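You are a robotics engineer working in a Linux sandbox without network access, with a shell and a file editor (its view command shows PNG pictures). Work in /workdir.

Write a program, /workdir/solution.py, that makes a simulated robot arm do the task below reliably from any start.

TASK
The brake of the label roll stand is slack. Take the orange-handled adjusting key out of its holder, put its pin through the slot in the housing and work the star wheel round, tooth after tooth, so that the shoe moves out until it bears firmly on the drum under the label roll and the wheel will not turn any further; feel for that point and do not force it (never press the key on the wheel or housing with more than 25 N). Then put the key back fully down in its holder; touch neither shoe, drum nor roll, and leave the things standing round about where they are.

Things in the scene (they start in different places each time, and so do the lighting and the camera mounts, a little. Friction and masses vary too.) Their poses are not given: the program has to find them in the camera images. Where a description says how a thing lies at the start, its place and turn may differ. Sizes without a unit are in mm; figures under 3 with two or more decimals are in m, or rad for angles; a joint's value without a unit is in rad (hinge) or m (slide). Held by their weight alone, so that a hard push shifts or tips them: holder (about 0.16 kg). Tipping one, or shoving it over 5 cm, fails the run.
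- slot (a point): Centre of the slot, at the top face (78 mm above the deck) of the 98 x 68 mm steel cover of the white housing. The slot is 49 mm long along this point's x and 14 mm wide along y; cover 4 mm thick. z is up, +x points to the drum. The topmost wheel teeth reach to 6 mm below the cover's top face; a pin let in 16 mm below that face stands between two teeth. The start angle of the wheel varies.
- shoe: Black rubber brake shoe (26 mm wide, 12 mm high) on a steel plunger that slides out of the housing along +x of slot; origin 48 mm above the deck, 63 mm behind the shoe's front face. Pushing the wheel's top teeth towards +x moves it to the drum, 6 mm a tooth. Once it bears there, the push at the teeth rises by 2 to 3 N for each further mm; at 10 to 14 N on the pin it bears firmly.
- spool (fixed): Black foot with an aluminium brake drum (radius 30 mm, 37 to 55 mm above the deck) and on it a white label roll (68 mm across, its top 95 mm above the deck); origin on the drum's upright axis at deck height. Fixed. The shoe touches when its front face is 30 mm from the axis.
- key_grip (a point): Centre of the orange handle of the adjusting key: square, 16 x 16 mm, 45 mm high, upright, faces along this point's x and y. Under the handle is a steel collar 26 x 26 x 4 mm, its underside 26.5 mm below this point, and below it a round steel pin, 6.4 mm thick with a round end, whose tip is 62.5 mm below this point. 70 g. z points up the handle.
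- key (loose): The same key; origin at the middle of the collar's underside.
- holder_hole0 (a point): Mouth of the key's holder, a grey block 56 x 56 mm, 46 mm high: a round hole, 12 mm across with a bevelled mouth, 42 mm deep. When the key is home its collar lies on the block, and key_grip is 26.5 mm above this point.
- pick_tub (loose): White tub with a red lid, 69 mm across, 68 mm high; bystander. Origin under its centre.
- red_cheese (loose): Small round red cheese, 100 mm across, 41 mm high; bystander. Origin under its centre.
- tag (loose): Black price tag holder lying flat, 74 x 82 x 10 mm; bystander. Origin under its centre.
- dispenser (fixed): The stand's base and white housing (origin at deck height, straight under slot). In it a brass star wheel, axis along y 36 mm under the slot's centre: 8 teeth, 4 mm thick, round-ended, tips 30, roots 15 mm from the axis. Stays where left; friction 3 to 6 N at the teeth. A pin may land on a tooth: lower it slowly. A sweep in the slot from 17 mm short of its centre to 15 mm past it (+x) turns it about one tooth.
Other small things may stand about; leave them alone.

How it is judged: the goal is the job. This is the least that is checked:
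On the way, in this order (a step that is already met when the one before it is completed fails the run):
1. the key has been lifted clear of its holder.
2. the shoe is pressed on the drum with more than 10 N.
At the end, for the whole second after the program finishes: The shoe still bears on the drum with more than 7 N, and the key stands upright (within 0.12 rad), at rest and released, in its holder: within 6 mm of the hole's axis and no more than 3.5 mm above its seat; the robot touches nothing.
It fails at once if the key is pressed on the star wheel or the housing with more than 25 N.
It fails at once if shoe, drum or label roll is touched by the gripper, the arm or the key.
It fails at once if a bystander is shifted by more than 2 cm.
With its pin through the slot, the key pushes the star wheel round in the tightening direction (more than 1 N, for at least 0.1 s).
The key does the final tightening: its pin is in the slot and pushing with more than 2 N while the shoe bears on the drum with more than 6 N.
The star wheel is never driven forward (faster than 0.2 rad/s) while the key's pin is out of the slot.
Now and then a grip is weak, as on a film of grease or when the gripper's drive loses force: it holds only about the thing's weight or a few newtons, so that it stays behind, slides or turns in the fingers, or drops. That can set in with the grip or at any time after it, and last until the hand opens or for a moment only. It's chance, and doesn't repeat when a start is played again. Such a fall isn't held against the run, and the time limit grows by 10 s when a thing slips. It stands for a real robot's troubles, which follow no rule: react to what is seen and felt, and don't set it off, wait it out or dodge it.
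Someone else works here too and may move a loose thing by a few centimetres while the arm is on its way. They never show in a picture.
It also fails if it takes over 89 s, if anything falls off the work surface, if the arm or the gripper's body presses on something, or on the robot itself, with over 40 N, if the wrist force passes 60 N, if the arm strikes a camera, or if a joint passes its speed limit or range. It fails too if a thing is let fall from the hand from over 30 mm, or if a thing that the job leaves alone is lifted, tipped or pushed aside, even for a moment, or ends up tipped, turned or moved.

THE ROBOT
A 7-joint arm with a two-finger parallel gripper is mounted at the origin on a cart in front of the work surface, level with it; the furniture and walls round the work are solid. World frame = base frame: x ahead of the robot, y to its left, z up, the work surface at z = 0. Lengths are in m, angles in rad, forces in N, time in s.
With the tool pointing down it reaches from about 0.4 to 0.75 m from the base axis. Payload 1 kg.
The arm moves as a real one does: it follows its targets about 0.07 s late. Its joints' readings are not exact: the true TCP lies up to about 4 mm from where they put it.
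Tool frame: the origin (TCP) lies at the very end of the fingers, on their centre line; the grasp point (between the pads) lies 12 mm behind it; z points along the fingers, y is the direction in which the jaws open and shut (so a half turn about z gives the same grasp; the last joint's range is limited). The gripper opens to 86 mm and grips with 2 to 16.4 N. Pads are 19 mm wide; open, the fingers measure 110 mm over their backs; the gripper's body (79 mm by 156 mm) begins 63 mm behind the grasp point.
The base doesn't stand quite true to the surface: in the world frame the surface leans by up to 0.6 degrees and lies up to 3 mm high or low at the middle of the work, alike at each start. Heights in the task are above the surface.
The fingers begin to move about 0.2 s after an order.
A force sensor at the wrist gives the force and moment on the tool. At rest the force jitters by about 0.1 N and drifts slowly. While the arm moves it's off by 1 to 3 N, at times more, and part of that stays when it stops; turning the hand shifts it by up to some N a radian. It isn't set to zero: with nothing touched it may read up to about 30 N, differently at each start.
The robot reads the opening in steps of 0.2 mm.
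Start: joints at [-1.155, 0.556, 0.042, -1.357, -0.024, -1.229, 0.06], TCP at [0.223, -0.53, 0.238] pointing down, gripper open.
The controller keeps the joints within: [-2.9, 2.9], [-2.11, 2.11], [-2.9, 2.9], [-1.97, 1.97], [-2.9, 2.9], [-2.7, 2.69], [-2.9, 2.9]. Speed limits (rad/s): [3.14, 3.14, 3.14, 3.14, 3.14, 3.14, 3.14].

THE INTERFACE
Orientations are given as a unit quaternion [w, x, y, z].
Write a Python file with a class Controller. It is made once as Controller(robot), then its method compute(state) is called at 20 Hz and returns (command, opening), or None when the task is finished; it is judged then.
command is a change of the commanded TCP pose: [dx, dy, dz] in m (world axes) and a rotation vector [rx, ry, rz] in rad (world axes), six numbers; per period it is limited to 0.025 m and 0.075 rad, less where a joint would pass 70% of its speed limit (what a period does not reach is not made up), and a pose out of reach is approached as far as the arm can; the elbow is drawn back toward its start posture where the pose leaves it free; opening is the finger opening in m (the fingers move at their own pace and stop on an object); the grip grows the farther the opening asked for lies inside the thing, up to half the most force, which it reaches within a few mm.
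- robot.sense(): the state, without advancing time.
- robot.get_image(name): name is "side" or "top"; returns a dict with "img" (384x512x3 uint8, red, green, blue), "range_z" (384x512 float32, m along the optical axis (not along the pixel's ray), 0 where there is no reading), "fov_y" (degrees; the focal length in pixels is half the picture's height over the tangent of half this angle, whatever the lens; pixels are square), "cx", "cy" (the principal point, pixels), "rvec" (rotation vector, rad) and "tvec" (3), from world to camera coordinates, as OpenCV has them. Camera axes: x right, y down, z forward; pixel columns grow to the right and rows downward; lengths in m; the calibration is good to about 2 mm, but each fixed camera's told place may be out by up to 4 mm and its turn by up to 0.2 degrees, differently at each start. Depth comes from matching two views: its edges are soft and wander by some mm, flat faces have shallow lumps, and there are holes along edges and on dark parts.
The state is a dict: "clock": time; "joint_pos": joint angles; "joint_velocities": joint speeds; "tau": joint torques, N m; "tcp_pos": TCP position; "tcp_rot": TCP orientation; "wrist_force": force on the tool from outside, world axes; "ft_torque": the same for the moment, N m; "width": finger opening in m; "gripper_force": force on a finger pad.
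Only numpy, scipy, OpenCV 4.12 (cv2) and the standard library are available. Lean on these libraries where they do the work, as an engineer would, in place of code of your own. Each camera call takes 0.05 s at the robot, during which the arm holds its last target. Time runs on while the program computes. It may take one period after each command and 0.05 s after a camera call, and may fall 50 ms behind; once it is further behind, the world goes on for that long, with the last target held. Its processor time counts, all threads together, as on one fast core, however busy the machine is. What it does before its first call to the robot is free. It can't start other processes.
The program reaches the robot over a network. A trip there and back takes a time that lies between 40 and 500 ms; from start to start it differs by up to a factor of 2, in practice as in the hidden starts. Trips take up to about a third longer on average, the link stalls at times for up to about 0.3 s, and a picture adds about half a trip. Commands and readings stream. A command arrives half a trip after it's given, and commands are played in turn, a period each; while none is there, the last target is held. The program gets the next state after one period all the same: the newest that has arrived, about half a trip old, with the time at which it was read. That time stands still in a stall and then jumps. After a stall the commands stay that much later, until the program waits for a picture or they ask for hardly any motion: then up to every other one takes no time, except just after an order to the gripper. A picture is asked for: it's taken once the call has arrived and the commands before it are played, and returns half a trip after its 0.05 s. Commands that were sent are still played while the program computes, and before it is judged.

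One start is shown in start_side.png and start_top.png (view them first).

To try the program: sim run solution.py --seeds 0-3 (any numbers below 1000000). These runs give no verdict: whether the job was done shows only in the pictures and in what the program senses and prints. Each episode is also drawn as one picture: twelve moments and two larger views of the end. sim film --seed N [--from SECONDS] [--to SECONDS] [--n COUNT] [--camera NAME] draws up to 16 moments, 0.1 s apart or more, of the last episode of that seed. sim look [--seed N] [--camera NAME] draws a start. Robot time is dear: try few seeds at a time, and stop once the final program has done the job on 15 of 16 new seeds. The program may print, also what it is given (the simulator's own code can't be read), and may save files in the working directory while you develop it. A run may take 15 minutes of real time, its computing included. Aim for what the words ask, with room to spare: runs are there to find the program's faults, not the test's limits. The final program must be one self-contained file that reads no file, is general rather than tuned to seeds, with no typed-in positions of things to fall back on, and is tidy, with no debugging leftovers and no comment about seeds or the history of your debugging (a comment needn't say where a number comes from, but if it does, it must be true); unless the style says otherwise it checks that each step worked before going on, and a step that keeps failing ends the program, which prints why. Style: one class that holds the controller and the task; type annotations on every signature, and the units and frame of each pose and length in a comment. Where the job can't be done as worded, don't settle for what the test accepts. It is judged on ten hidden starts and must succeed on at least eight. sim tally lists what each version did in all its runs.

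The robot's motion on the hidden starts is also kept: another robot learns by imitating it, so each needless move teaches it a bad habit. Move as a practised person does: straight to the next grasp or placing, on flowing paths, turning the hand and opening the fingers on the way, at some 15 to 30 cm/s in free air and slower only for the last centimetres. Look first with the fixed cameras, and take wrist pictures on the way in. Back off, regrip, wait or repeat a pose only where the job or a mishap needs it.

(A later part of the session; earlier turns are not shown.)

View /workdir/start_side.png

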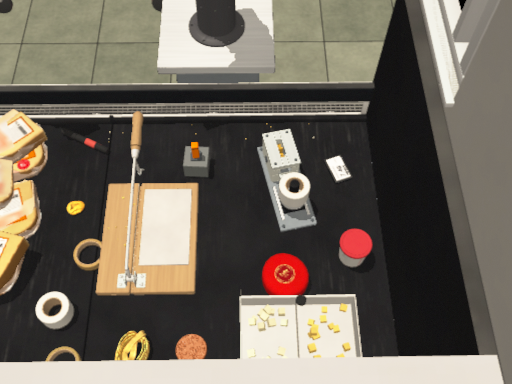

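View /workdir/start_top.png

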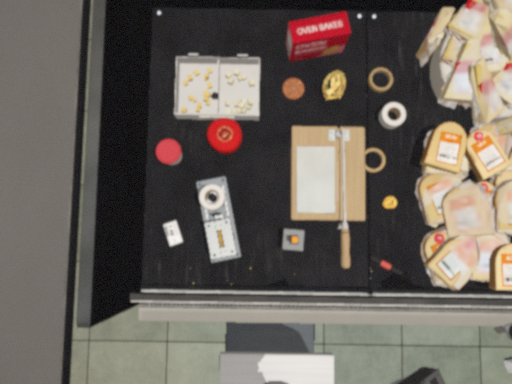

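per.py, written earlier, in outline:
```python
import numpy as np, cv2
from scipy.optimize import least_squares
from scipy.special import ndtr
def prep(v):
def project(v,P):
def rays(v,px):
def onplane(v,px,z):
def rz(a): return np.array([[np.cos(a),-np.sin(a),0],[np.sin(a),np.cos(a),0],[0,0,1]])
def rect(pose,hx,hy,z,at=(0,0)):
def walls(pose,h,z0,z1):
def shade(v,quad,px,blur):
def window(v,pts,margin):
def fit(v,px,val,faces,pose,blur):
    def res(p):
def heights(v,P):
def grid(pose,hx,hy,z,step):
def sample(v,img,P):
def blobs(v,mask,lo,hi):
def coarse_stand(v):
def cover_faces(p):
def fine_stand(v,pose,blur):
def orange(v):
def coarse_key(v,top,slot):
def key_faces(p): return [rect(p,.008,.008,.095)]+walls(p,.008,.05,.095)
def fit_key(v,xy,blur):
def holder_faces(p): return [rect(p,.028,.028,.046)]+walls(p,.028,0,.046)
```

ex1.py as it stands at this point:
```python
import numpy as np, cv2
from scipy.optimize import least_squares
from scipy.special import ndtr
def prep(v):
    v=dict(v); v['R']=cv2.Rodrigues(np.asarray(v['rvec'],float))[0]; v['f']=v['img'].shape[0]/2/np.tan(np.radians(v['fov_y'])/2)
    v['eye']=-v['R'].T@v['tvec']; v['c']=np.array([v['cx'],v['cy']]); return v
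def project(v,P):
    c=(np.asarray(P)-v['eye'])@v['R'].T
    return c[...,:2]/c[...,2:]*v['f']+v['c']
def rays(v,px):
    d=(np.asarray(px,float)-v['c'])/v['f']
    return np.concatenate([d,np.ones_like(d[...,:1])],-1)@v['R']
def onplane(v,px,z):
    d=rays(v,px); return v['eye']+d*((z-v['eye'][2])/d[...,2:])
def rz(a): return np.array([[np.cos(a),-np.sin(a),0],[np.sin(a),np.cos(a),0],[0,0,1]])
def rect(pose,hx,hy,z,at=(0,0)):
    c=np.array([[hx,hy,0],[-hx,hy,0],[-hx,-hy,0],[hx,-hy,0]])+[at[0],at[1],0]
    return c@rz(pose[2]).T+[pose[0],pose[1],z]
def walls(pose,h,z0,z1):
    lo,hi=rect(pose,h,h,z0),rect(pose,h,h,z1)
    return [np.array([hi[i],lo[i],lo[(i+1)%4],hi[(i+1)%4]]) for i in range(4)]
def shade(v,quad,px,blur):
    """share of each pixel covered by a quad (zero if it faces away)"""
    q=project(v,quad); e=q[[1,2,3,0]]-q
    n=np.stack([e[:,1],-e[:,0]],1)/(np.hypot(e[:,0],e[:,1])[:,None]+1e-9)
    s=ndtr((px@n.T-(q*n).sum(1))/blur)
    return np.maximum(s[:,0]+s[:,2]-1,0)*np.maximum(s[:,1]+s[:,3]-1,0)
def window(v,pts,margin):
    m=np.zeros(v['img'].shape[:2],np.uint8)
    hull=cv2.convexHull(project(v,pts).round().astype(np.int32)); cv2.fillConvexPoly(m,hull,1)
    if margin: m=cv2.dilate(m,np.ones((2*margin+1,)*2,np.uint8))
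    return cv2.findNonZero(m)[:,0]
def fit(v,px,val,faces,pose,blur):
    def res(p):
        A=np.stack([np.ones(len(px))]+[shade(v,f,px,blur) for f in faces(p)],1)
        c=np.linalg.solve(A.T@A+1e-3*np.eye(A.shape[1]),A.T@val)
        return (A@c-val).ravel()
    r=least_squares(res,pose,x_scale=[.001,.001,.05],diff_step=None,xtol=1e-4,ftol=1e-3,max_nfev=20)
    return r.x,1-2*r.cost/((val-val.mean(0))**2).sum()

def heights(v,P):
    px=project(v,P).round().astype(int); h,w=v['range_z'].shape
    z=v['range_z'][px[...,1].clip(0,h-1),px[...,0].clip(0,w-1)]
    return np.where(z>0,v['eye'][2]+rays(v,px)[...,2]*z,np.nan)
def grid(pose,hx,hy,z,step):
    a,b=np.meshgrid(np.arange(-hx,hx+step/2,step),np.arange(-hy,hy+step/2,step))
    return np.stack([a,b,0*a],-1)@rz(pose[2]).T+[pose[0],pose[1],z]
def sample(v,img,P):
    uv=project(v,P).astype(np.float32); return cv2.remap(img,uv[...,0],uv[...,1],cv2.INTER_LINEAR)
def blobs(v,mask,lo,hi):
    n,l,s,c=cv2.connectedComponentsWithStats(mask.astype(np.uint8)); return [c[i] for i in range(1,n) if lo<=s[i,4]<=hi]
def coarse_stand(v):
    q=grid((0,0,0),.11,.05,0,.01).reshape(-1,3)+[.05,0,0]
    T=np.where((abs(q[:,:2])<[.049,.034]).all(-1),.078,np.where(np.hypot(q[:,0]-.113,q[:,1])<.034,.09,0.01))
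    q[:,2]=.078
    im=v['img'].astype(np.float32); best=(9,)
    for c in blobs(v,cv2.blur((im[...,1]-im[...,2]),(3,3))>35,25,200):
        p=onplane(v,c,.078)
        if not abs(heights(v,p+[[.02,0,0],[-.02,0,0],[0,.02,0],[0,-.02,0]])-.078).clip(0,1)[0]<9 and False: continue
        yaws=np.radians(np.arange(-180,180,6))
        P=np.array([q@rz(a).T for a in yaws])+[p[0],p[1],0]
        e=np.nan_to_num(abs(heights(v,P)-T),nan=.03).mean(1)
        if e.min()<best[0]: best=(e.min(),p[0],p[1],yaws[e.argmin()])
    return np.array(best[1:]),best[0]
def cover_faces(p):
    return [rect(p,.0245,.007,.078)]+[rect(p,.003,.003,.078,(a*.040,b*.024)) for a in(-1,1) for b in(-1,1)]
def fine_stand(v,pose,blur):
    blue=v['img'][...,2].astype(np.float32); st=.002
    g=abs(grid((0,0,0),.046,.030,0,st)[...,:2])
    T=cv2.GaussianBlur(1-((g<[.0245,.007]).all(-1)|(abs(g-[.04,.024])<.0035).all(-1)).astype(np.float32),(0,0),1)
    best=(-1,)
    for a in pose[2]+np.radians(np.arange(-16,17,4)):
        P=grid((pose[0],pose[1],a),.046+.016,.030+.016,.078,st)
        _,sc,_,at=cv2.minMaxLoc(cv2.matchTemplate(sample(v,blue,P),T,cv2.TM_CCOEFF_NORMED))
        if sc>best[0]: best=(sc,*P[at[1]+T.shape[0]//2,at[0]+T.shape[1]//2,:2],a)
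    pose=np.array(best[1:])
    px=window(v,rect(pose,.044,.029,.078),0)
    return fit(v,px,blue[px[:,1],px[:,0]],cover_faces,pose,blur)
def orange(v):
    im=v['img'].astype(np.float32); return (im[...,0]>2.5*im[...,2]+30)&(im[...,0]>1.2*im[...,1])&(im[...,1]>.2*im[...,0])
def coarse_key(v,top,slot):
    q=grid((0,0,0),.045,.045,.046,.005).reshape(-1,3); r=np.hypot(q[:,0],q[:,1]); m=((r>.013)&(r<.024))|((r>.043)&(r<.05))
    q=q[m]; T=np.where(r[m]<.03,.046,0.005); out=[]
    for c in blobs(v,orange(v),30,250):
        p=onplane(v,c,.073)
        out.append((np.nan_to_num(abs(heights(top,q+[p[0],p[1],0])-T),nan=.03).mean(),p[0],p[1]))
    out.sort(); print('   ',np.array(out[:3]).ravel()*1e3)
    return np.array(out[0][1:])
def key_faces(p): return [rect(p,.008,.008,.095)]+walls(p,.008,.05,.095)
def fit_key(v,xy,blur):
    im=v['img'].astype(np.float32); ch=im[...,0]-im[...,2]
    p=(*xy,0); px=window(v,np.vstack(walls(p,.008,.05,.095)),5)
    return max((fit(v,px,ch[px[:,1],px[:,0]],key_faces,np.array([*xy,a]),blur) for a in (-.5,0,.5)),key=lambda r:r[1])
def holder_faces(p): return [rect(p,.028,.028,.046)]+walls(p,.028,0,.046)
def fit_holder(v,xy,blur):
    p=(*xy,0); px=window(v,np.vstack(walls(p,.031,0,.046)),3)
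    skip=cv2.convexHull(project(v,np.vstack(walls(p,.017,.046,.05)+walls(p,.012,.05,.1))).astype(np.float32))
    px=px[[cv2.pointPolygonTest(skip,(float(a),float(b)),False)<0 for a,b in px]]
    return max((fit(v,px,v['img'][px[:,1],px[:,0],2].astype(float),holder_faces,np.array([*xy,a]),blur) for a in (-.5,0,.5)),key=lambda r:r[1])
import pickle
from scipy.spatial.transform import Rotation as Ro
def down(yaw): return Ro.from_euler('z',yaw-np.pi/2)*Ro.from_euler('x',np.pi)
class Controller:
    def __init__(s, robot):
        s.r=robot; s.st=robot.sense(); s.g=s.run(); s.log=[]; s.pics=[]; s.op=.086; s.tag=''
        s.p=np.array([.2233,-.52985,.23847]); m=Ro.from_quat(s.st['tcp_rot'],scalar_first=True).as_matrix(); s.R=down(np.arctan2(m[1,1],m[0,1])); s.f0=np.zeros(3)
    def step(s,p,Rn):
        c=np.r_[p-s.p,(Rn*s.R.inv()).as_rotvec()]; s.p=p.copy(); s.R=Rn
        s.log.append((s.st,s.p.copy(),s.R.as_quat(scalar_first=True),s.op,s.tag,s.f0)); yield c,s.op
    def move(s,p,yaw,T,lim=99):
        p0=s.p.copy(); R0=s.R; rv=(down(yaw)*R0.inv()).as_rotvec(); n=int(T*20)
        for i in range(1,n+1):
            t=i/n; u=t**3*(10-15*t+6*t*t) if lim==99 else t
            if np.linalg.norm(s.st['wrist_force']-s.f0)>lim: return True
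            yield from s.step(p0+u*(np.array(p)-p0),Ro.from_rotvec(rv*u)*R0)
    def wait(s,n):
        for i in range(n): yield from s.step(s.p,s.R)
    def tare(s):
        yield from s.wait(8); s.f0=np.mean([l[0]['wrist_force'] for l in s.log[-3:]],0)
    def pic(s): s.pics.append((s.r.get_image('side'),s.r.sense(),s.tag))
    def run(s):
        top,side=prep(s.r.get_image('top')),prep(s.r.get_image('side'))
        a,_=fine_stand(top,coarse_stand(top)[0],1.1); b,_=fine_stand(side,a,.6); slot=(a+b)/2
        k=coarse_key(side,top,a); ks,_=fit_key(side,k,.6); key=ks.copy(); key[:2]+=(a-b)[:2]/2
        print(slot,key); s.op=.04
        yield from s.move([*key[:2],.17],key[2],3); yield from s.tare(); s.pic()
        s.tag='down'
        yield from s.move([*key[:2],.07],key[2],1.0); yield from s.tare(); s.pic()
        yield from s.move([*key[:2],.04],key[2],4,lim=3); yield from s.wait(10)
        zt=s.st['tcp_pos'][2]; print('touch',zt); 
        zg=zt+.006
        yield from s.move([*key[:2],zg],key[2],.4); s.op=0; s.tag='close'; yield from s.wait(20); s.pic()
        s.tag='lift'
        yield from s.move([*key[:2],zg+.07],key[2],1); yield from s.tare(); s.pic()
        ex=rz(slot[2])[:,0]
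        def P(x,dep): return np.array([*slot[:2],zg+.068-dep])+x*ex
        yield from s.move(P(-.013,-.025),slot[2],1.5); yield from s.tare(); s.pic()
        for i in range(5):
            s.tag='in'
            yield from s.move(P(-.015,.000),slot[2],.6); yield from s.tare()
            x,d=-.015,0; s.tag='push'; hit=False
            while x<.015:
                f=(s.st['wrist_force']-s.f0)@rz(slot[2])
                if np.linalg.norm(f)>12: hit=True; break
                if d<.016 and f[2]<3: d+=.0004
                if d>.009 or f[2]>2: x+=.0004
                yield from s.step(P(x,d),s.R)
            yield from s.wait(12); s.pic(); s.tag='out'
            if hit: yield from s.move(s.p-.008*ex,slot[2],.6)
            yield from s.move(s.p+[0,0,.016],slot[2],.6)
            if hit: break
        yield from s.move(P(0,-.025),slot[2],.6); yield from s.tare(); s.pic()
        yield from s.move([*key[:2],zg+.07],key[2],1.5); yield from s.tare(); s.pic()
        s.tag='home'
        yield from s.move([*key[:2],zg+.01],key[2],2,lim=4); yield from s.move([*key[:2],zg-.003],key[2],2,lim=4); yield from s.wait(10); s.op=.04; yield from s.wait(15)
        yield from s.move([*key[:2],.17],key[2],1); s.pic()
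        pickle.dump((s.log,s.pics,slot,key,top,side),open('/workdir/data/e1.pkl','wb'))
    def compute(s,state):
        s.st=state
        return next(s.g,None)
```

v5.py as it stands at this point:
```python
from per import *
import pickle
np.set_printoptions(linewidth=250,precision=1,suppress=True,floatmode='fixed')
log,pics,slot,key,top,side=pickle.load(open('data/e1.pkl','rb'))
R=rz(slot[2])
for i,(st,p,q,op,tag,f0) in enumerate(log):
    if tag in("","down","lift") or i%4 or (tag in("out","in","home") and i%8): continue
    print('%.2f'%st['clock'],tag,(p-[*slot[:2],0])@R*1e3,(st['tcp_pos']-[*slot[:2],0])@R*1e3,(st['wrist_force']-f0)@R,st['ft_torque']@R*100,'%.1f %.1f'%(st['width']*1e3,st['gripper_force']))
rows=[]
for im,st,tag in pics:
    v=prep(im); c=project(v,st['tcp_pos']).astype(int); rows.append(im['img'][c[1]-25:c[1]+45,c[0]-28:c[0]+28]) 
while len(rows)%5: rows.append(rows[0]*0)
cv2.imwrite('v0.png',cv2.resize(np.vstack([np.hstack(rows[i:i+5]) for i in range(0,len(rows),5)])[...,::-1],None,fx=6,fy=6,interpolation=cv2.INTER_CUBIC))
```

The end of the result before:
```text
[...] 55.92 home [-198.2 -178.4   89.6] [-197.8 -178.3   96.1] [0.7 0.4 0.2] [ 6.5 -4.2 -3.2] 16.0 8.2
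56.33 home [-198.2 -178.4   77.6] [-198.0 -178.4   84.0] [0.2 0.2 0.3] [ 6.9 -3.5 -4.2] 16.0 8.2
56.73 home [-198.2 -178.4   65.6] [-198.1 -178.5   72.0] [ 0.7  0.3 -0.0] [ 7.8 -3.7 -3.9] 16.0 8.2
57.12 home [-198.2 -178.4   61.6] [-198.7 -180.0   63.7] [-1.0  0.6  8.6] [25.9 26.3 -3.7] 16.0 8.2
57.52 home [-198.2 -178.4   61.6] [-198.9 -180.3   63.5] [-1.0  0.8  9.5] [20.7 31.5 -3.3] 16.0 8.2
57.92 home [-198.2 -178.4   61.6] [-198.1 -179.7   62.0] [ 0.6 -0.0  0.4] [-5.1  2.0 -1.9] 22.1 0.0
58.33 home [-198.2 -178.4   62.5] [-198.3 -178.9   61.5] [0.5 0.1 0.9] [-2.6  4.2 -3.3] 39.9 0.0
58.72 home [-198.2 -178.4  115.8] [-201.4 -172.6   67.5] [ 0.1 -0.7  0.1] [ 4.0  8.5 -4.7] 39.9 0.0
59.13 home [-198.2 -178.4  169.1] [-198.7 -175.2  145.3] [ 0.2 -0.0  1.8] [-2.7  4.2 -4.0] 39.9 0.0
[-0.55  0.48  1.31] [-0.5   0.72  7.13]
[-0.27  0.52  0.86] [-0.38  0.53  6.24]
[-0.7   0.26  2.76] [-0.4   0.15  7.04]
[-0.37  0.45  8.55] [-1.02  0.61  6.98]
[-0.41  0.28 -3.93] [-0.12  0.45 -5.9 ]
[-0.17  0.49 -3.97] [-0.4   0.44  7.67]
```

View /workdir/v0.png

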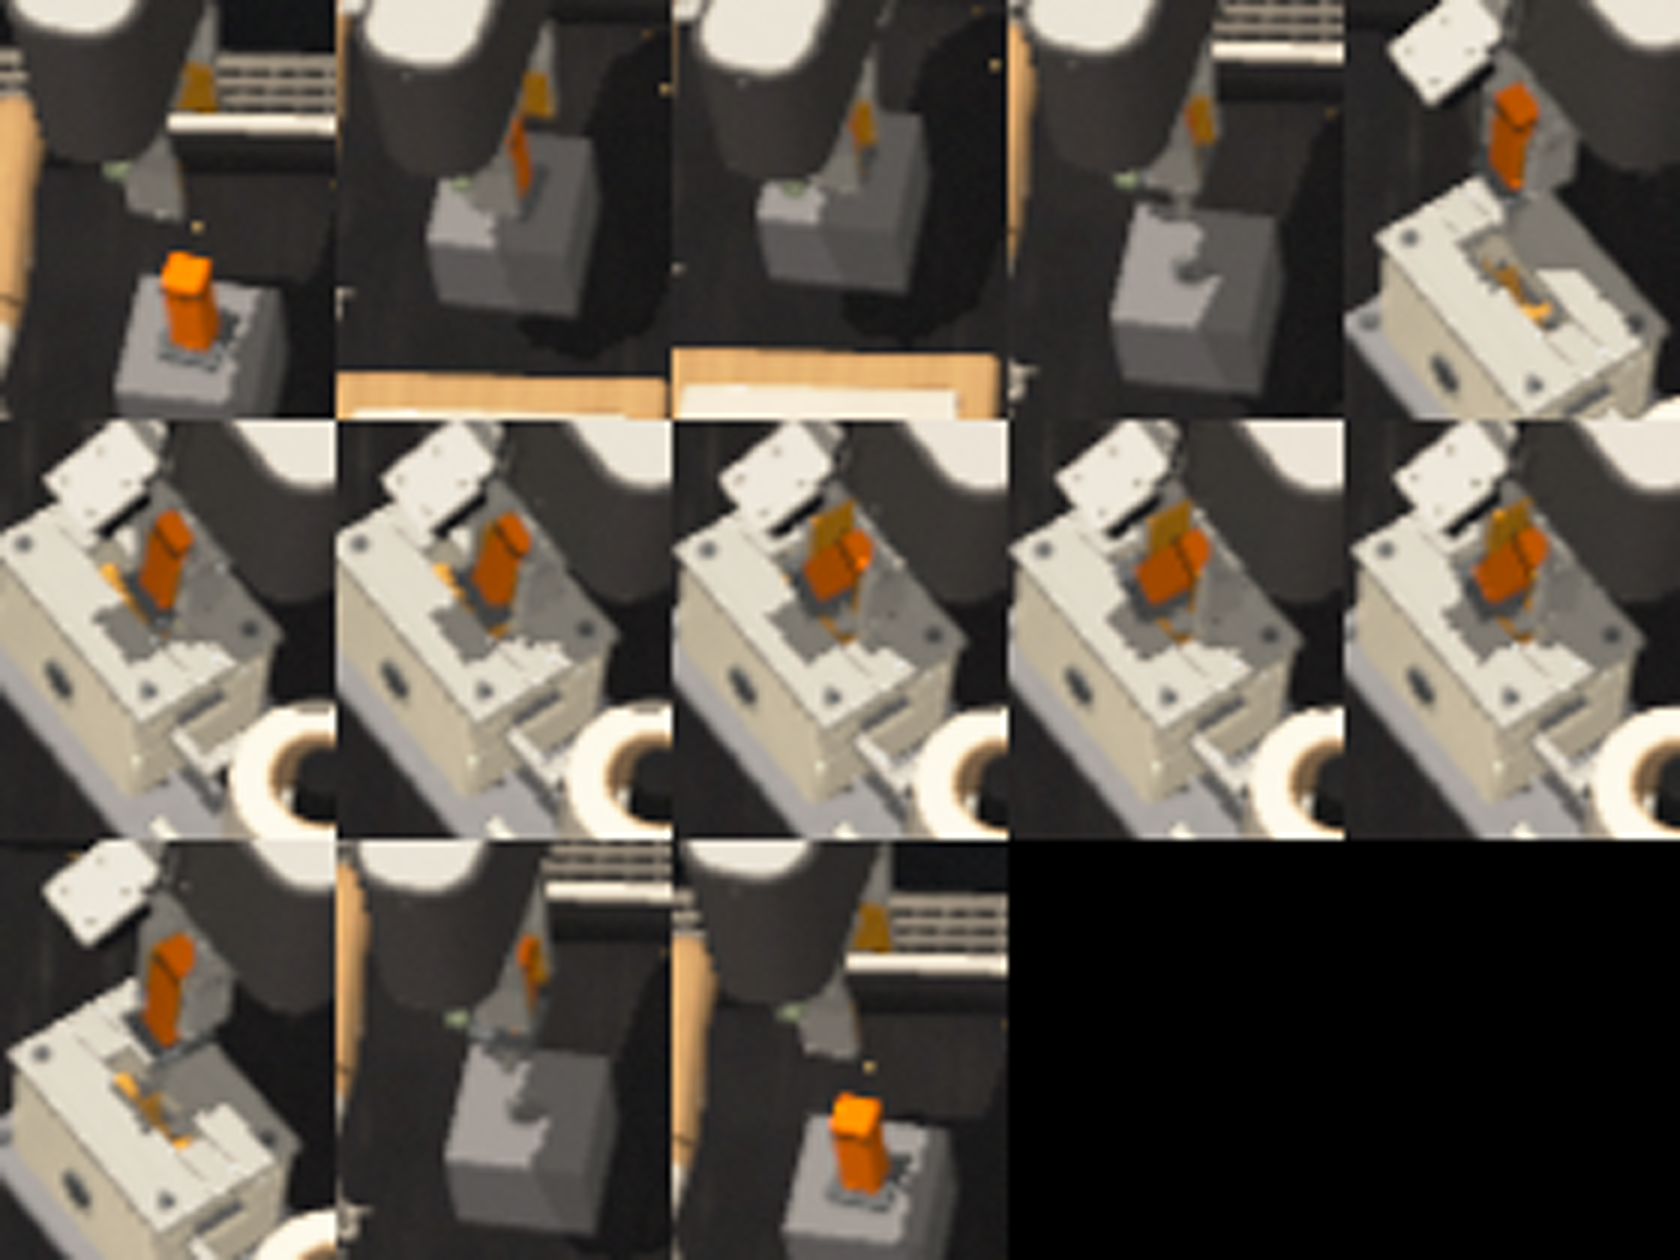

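```bash
cd /workdir; python - <<'E'
s=open('ex1.py').read()
a=s.index("        s.tag='down'"); b=s.index("        pickle.dump")
s=s[:a]+'''        s.tag='down'
        yield from s.move([*key[:2],.060],key[2],1.2); s.op=.018; yield from s.tare()
        s.tag='seat'
        yield from s.move([*key[:2],.042],key[2],2.2,lim=2.5); s.op=0; yield from s.wait(12)
        zg=s.st['tcp_pos'][2]; print('touch',zg); 
        s.tag='lift'
        yield from s.move([*key[:2],zg+.09],key[2],1.2); yield from s.tare(); s.pic()
        ex=rz(slot[2])[:,0]
        def pose(x,dep,lean):
            R=Ro.from_rotvec(-lean*rz(slot[2])[:,1])*down(slot[2])
            return np.array([*slot[:2],zg+.028+.0015-dep+.0032])+x*ex-R.apply([0,0,.0368]),R
        def go(x,d,lean,T):
            p,R=pose(x,d,lean); p0=s.p.copy(); R0=s.R; rv=(R*R0.inv()).as_rotvec(); n=int(T*20)
            for i in range(1,n+1):
                t=i/n; u=t**3*(10-15*t+6*t*t)
                yield from s.step(p0+u*(p-p0),Ro.from_rotvec(rv*u)*R0)
        lean=.35; stalls=0
        yield from go(-.01,-.02,lean,1.6); s.pic()
        for i in range(8):
            s.tag='in'
            yield from go(-.011,0,lean,.7); yield from s.tare()
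            x,d=-.011,0; s.tag='push'; hit=False
            while x-2.1*(s.st['width']-.016)<.019:
                f=(s.st['wrist_force']-s.f0)@rz(slot[2])
                if np.linalg.norm(f)>13.5 or s.st['width']>.025: hit=True; break
                if d<.017 and f[2]<4: d+=.0006
                if d>.012 or f[2]>2: x+=.0005
                yield from s.step(*pose(x,d,lean))
            yield from s.wait(6); s.pic(); s.tag='out'
            f=(s.st['wrist_force']-s.f0)@rz(slot[2])
            if hit: x-=2.1*(s.st['width']-.016)+.0006*(-f[0]-3); yield from go(x,d-.002,lean,.8)
            yield from go(x,0,lean,.6)
            stalls+=hit
            if stalls==2: break
        yield from go(0,-.03,lean,.6); s.pic()
        yield from s.move([*key[:2],zg+.075],key[2],1.6); yield from s.tare(); s.pic()
        s.tag='home'
        yield from s.move([*key[:2],zg-.003],key[2],4.5,lim=3); s.op=.04; yield from s.wait(15)
        yield from s.move([*key[:2],.17],key[2],1); s.pic()
'''+s[b:]
open('ex2.py','w').write(s)
E
sim run ex2.py --seeds 1; cat > v5.py <<'E'
from per import *
import pickle
from scipy.spatial.transform import Rotation as Ro
np.set_printoptions(linewidth=250,precision=1,suppress=True,floatmode='fixed')
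log,pics,slot,key,top,side=pickle.load(open('data/e1.pkl','rb'))
R=rz(slot[2])
for i,(st,p,q,op,tag,f0) in enumerate(log):
    f=(st['wrist_force']-f0)@R
    if tag in('','down','lift') or i%4 or np.linalg.norm(f)<1.5: continue
    b=lambda p,q:(p+Ro.from_quat(q,scalar_first=True).apply([0,0,.0368])-[*slot[:2],0.078+.0032])@R*1e3
    print('%.2f'%st['clock'],tag,b(p,q),b(st['tcp_pos'],st['tcp_rot']),f,'%.1f %.1f'%(st['width']*1e3,st['gripper_force']))
rows=[]
for im,st,tag in pics:
    v=prep(im); c=project(v,st['tcp_pos']).astype(int); rows.append(im['img'][c[1]-25:c[1]+45,c[0]-28:c[0]+28]) 
while len(rows)%6: rows.append(rows[0]*0)
cv2.imwrite('v0.png',cv2.resize(np.vstack([np.hstack(rows[i:i+6]) for i in range(0,len(rows),6)])[...,::-1],None,fx=5,fy=5,interpolation=cv2.INTER_CUBIC))
E
python v5.py
```

View /workdir/v0.png

```text
seed 1: ran (52.8 s, 0.33 s of it while the program computed)
  peaks (forces smoothed over 0.04 s; joint_speed as a share of its limit): {'wrist_N': 20.79, 'joint_speed': 0.29}
  printed:
        [   7.91646338  452.04398821 -103.76876517   17.2732943   921.79921388
     -162.75121715   17.84050675  775.53706411  108.78783743]
    [0.50821977 0.16028823 0.62836746] [ 0.45279852 -0.10053108 -0.1634761 ]
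    touch 0.05022501983833802
seed 1 drawn, picture: /workdir/pics/film_10_1.png
1 run
7.12 seat [-198.2 -178.4  -69.5] [-198.1 -178.4  -67.6] [-0.2  0.6  2.9] 18.0 1.4
7.33 seat [-198.2 -178.4  -69.5] [-198.2 -178.4  -67.9] [-0.8  2.0 10.7] 18.0 5.4
7.50 seat [-198.2 -178.4  -69.5] [-198.2 -178.8  -67.8] [-0.7  1.2  9.2] 16.0 13.9
13.56 push [ -9.5   0.0 -12.1] [-9.3 -0.7 -8.3] [1.7 0.1 2.6] 16.0 11.8
13.75 push [ -7.5  -0.0 -14.5] [ -9.0  -0.7 -11.0] [ 3.2 -0.1  1.9] 16.0 11.2
13.94 push [ -5.5  -0.0 -15.7] [ -9.5  -0.9 -14.3] [3.0 0.4 2.2] 16.0 11.3
14.16 push [ -3.5  -0.0 -15.7] [ -8.4  -0.3 -16.9] [1.9 0.2 1.6] 16.0 11.3
14.75 push [  2.5   0.0 -15.7] [ -1.4   0.8 -16.5] [-2.0 -0.3  0.7] 16.0 11.5
14.95 push [  4.5  -0.0 -15.7] [ -0.4   1.4 -17.1] [-5.0 -0.4  0.8] 16.0 11.4
15.15 push [  6.5  -0.0 -15.7] [  2.4   2.2 -17.1] [-5.3 -0.6  0.8] 16.0 11.3
15.33 push [  8.5   0.0 -15.7] [  5.9   2.2 -16.3] [-4.3  0.4  0.8] 16.0 11.5
15.53 push [ 10.5   0.0 -15.7] [  8.8   0.7 -15.5] [-3.6  0.6  1.2] 16.0 11.5
15.73 push [ 12.5  -0.0 -15.7] [ 10.4   0.1 -15.4] [-3.3  0.6  1.2] 16.0 11.4
15.95 push [ 14.5  -0.0 -15.7] [ 12.2  -0.3 -15.4] [-3.5  0.2  1.6] 16.0 11.4
16.16 push [ 16.5  -0.0 -15.7] [ 14.3  -0.3 -15.4] [-3.2  0.1  1.6] 16.0 11.3
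16.36 push [ 18.5   0.0 -15.7] [ 16.7  -0.2 -15.3] [-2.7  0.2  2.0] 16.0 11.3
16.75 push [ 19.5  -0.0 -15.7] [ 21.4  -0.2 -14.9] [0.3 0.4 2.3] 16.0 11.1
17.17 out [ 19.5  -0.0 -12.0] [ 21.1  -0.2 -14.8] [0.8 0.2 2.0] 16.0 11.0
17.36 out [19.5 -0.0 -1.9] [ 19.1  -0.5 -14.7] [ 0.9 -0.6  3.2] 16.0 11.1
20.77 push [  0.0   0.0 -15.7] [ -4.6  -0.2 -16.9] [-4.4 -0.9  1.4] 16.0 11.3
20.97 push [  2.0  -0.0 -15.7] [ -2.3   1.0 -17.2] [-4.9 -1.2  0.5] 16.0 11.1
21.15 push [  4.0  -0.0 -15.7] [ -0.4   1.7 -17.2] [-4.9 -0.9  0.1] 16.0 11.2
21.36 push [  6.0   0.0 -15.7] [  1.7   2.0 -17.3] [-4.9 -0.4  0.7] 16.0 11.2
21.57 push [  8.0   0.0 -15.7] [  5.2   1.5 -16.4] [-4.6 -0.0  1.4] 16.0 11.4
21.77 push [ 10.0  -0.0 -15.7] [  8.5   0.3 -15.4] [-3.6  0.1  1.8] 16.0 11.3
21.97 push [ 12.0  -0.0 -15.7] [ 10.4  -0.0 -15.4] [-3.7  0.2  1.5] 16.0 11.3
22.17 push [ 14.0  -0.0 -15.7] [ 12.3  -0.2 -15.4] [-3.0 -0.0  1.9] 16.0 11.2
22.36 push [ 16.0   0.0 -15.7] [ 14.1  -0.2 -15.4] [-3.1 -0.2  2.1] 16.0 11.2
22.56 push [ 18.0   0.0 -15.7] [ 16.2  -0.1 -15.4] [-2.5 -0.3  2.5] 16.0 11.2
22.77 push [ 19.5  -0.0 -15.7] [ 20.5  -0.3 -14.6] [ 0.3 -0.3  1.8] 16.0 10.9
22.96 push [ 19.5  -0.0 -15.7] [ 21.3  -0.2 -14.9] [0.7 0.1 2.6] 16.0 10.9
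23.37 out [ 19.5  -0.0 -13.9] [ 21.1  -0.2 -14.8] [ 1.3 -0.1  2.4] 16.0 10.9
23.57 out [19.5 -0.0 -4.3] [ 20.1  -0.5 -14.7] [1.1 0.4 3.4] 16.0 10.9
26.98 push [ -0.5  -0.0 -15.7] [ -4.6  -0.6 -16.6] [-2.8 -0.4  0.5] 16.0 11.1
27.18 push [  1.5  -0.0 -15.7] [ -3.9   0.3 -16.9] [-5.4 -1.1  0.7] 16.0 11.1
27.38 push [  3.5   0.0 -15.7] [ -1.3   1.4 -17.0] [-5.0 -0.8  0.5] 16.0 11.1
27.58 push [  5.5   0.0 -15.7] [  0.8   1.9 -17.0] [-5.2  0.0  0.5] 16.0 11.3
27.77 push [  7.5   0.0 -15.7] [  3.7   1.6 -16.4] [-4.8  0.3  1.3] 16.0 11.3
27.98 push [  9.5  -0.0 -15.7] [  6.9   0.5 -15.5] [-4.0  0.3  1.3] 16.0 11.3
28.18 push [ 11.5  -0.0 -15.7] [  8.6   0.0 -15.4] [-4.2 -0.1  2.0] 16.0 11.4
28.35 push [ 13.5   0.0 -15.7] [  9.2   0.0 -15.8] [-5.5 -0.1  3.3] 16.0 11.5
28.57 push [ 15.5   0.0 -15.7] [  9.9  -0.0 -16.2] [-7.6 -0.0  4.8] 16.0 11.8
28.78 push [ 17.5  -0.0 -15.7] [ 10.7  -0.0 -16.5] [-9.0  0.2  6.3] 16.0 11.4
28.98 push [ 19.5  -0.0 -15.7] [ 11.7   0.0 -16.6] [-10.4   0.7   7.8] 16.2 11.6
29.18 push [ 19.5  -0.0 -15.7] [ 13.0   0.0 -16.5] [-11.6   1.2   9.6] 16.6 12.4
29.59 out [ 19.5  -0.0 -15.1] [ 14.0  -0.0 -16.5] [-12.5   1.2  10.7] 16.7 12.8
29.80 out [19.5 -0.0 -7.0] [ 13.9   0.0 -16.5] [-11.6   1.1   9.0] 16.7 12.2
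30.00 out [19.5 -0.0  1.1] [ 15.1   0.1 -13.3] [-5.2 -0.3  1.2] 16.6 9.4
30.77 in [-11.0   0.0   1.7] [-3.3  0.6  2.5] [-1.4  0.5  0.2] 16.0 8.1
33.00 push [ -3.0  -0.0 -15.7] [ -8.3   0.5 -17.3] [-3.2  0.3  0.8] 16.0 8.2
33.20 push [ -1.0  -0.0 -15.7] [ -7.2   0.0 -17.7] [-6.0  0.2  0.8] 16.4 8.4
33.39 push [  1.0   0.0 -15.7] [ -5.6  -0.0 -18.0] [-6.6 -0.4  0.3] 16.9 8.7
33.58 push [  3.0   0.0 -15.7] [ -4.3   0.6 -18.4] [-8.2  0.1  2.0] 17.5 9.3
33.78 push [  5.0  -0.0 -15.7] [ -2.7   0.8 -18.0] [-10.2  -0.0   6.2] 18.4 10.9
33.99 push [  5.5   0.0 -15.7] [ -1.4   0.6 -17.6] [-12.3   0.1  10.1] 19.1 12.7
34.18 out [  5.5  -0.0 -15.7] [ -0.6   0.6 -17.3] [-12.6   0.6  11.1] 19.5 13.4
34.62 out [  3.1  -0.0 -15.3] [ -0.6   0.5 -17.3] [-12.7   0.9  11.3] 19.5 13.4
34.81 out [ -2.6  -0.0 -14.4] [ -0.6   0.5 -17.3] [-12.6   0.7  11.2] 19.5 13.5
35.02 out [ -7.0   0.0 -13.8] [ -1.8   0.8 -17.5] [-6.6 -0.5  4.7] 19.1 8.5
35.22 out [ -7.6   0.0 -13.6] [ -3.6   2.0 -16.2] [-1.6  0.2 -0.2] 18.2 7.4
38.80 push [ -1.5   0.0 -15.7] [ -7.2   0.0 -17.4] [-4.1  0.3  0.8] 16.4 8.3
38.92 push [  0.5   0.0 -15.7] [ -6.6  -0.1 -17.6] [-6.0  0.3  0.5] 16.6 8.5
39.22 push [  2.5   0.0 -15.7] [ -5.0   0.3 -18.1] [-5.9  0.4 -0.1] 17.1 8.7
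39.39 push [  4.5  -0.0 -15.7] [ -4.3   0.5 -18.2] [-6.8  0.3  0.8] 17.5 9.0
39.61 push [  6.5  -0.0 -15.7] [ -2.7   0.7 -17.9] [-9.4 -0.0  5.8] 18.4 10.6
39.82 push [  7.5   0.0 -15.7] [ -1.4   0.6 -17.5] [-11.7   1.1   9.0] 19.1 12.2
40.02 push [  7.5   0.0 -15.7] [  0.1   0.4 -17.1] [-13.6   1.1  12.2] 19.9 14.1
40.46 out [  5.9   0.0 -15.5] [  0.9   0.3 -16.8] [-14.5   1.3  14.5] 20.4 15.1
40.67 out [ -0.2  -0.0 -14.7] [  0.9   0.3 -16.8] [-14.7   1.5  14.7] 20.4 15.1
40.87 out [ -6.4  -0.0 -13.9] [  0.1   0.7 -17.0] [-9.1  0.2  9.9] 20.1 10.9
43.12 out [-54.4 -50.1  24.6] [-17.7 -15.8  31.7] [-1.1  1.7  0.3] 16.2 8.0
43.52 out [-143.6 -130.3   13.5] [-89.9 -82.4  21.3] [-0.1  1.9  0.4] 16.2 8.0
49.36 home [-198.2 -178.4  -69.9] [-198.3 -178.7  -66.9] [-0.9  2.2 12.6] 16.0 8.2
49.55 home [-198.2 -178.4  -69.9] [-198.3 -178.8  -67.0] [-1.5  3.4 17.6] 16.0 8.2
49.75 home [-198.2 -178.4  -69.9] [-195.0 -183.5  -67.3] [ 2.1 -2.9 11.0] 37.0 5.2
49.96 home [-198.2 -178.4  -69.9] [-195.3 -183.4  -67.3] [ 1.7 -2.2 10.2] 39.9 4.8
50.15 home [-198.2 -178.4  -62.8] [-195.3 -183.4  -67.3] [ 1.9 -2.4 10.1] 39.9 4.8
50.35 home [-198.2 -178.4  -31.2] [-196.4 -181.8  -67.3] [ 1.9 -3.3  5.5] 39.9 2.9
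50.96 home [-198.2 -178.4   52.0] [-199.2 -175.5   37.7] [ 0.5 -0.0  2.3] 39.9 0.0
```

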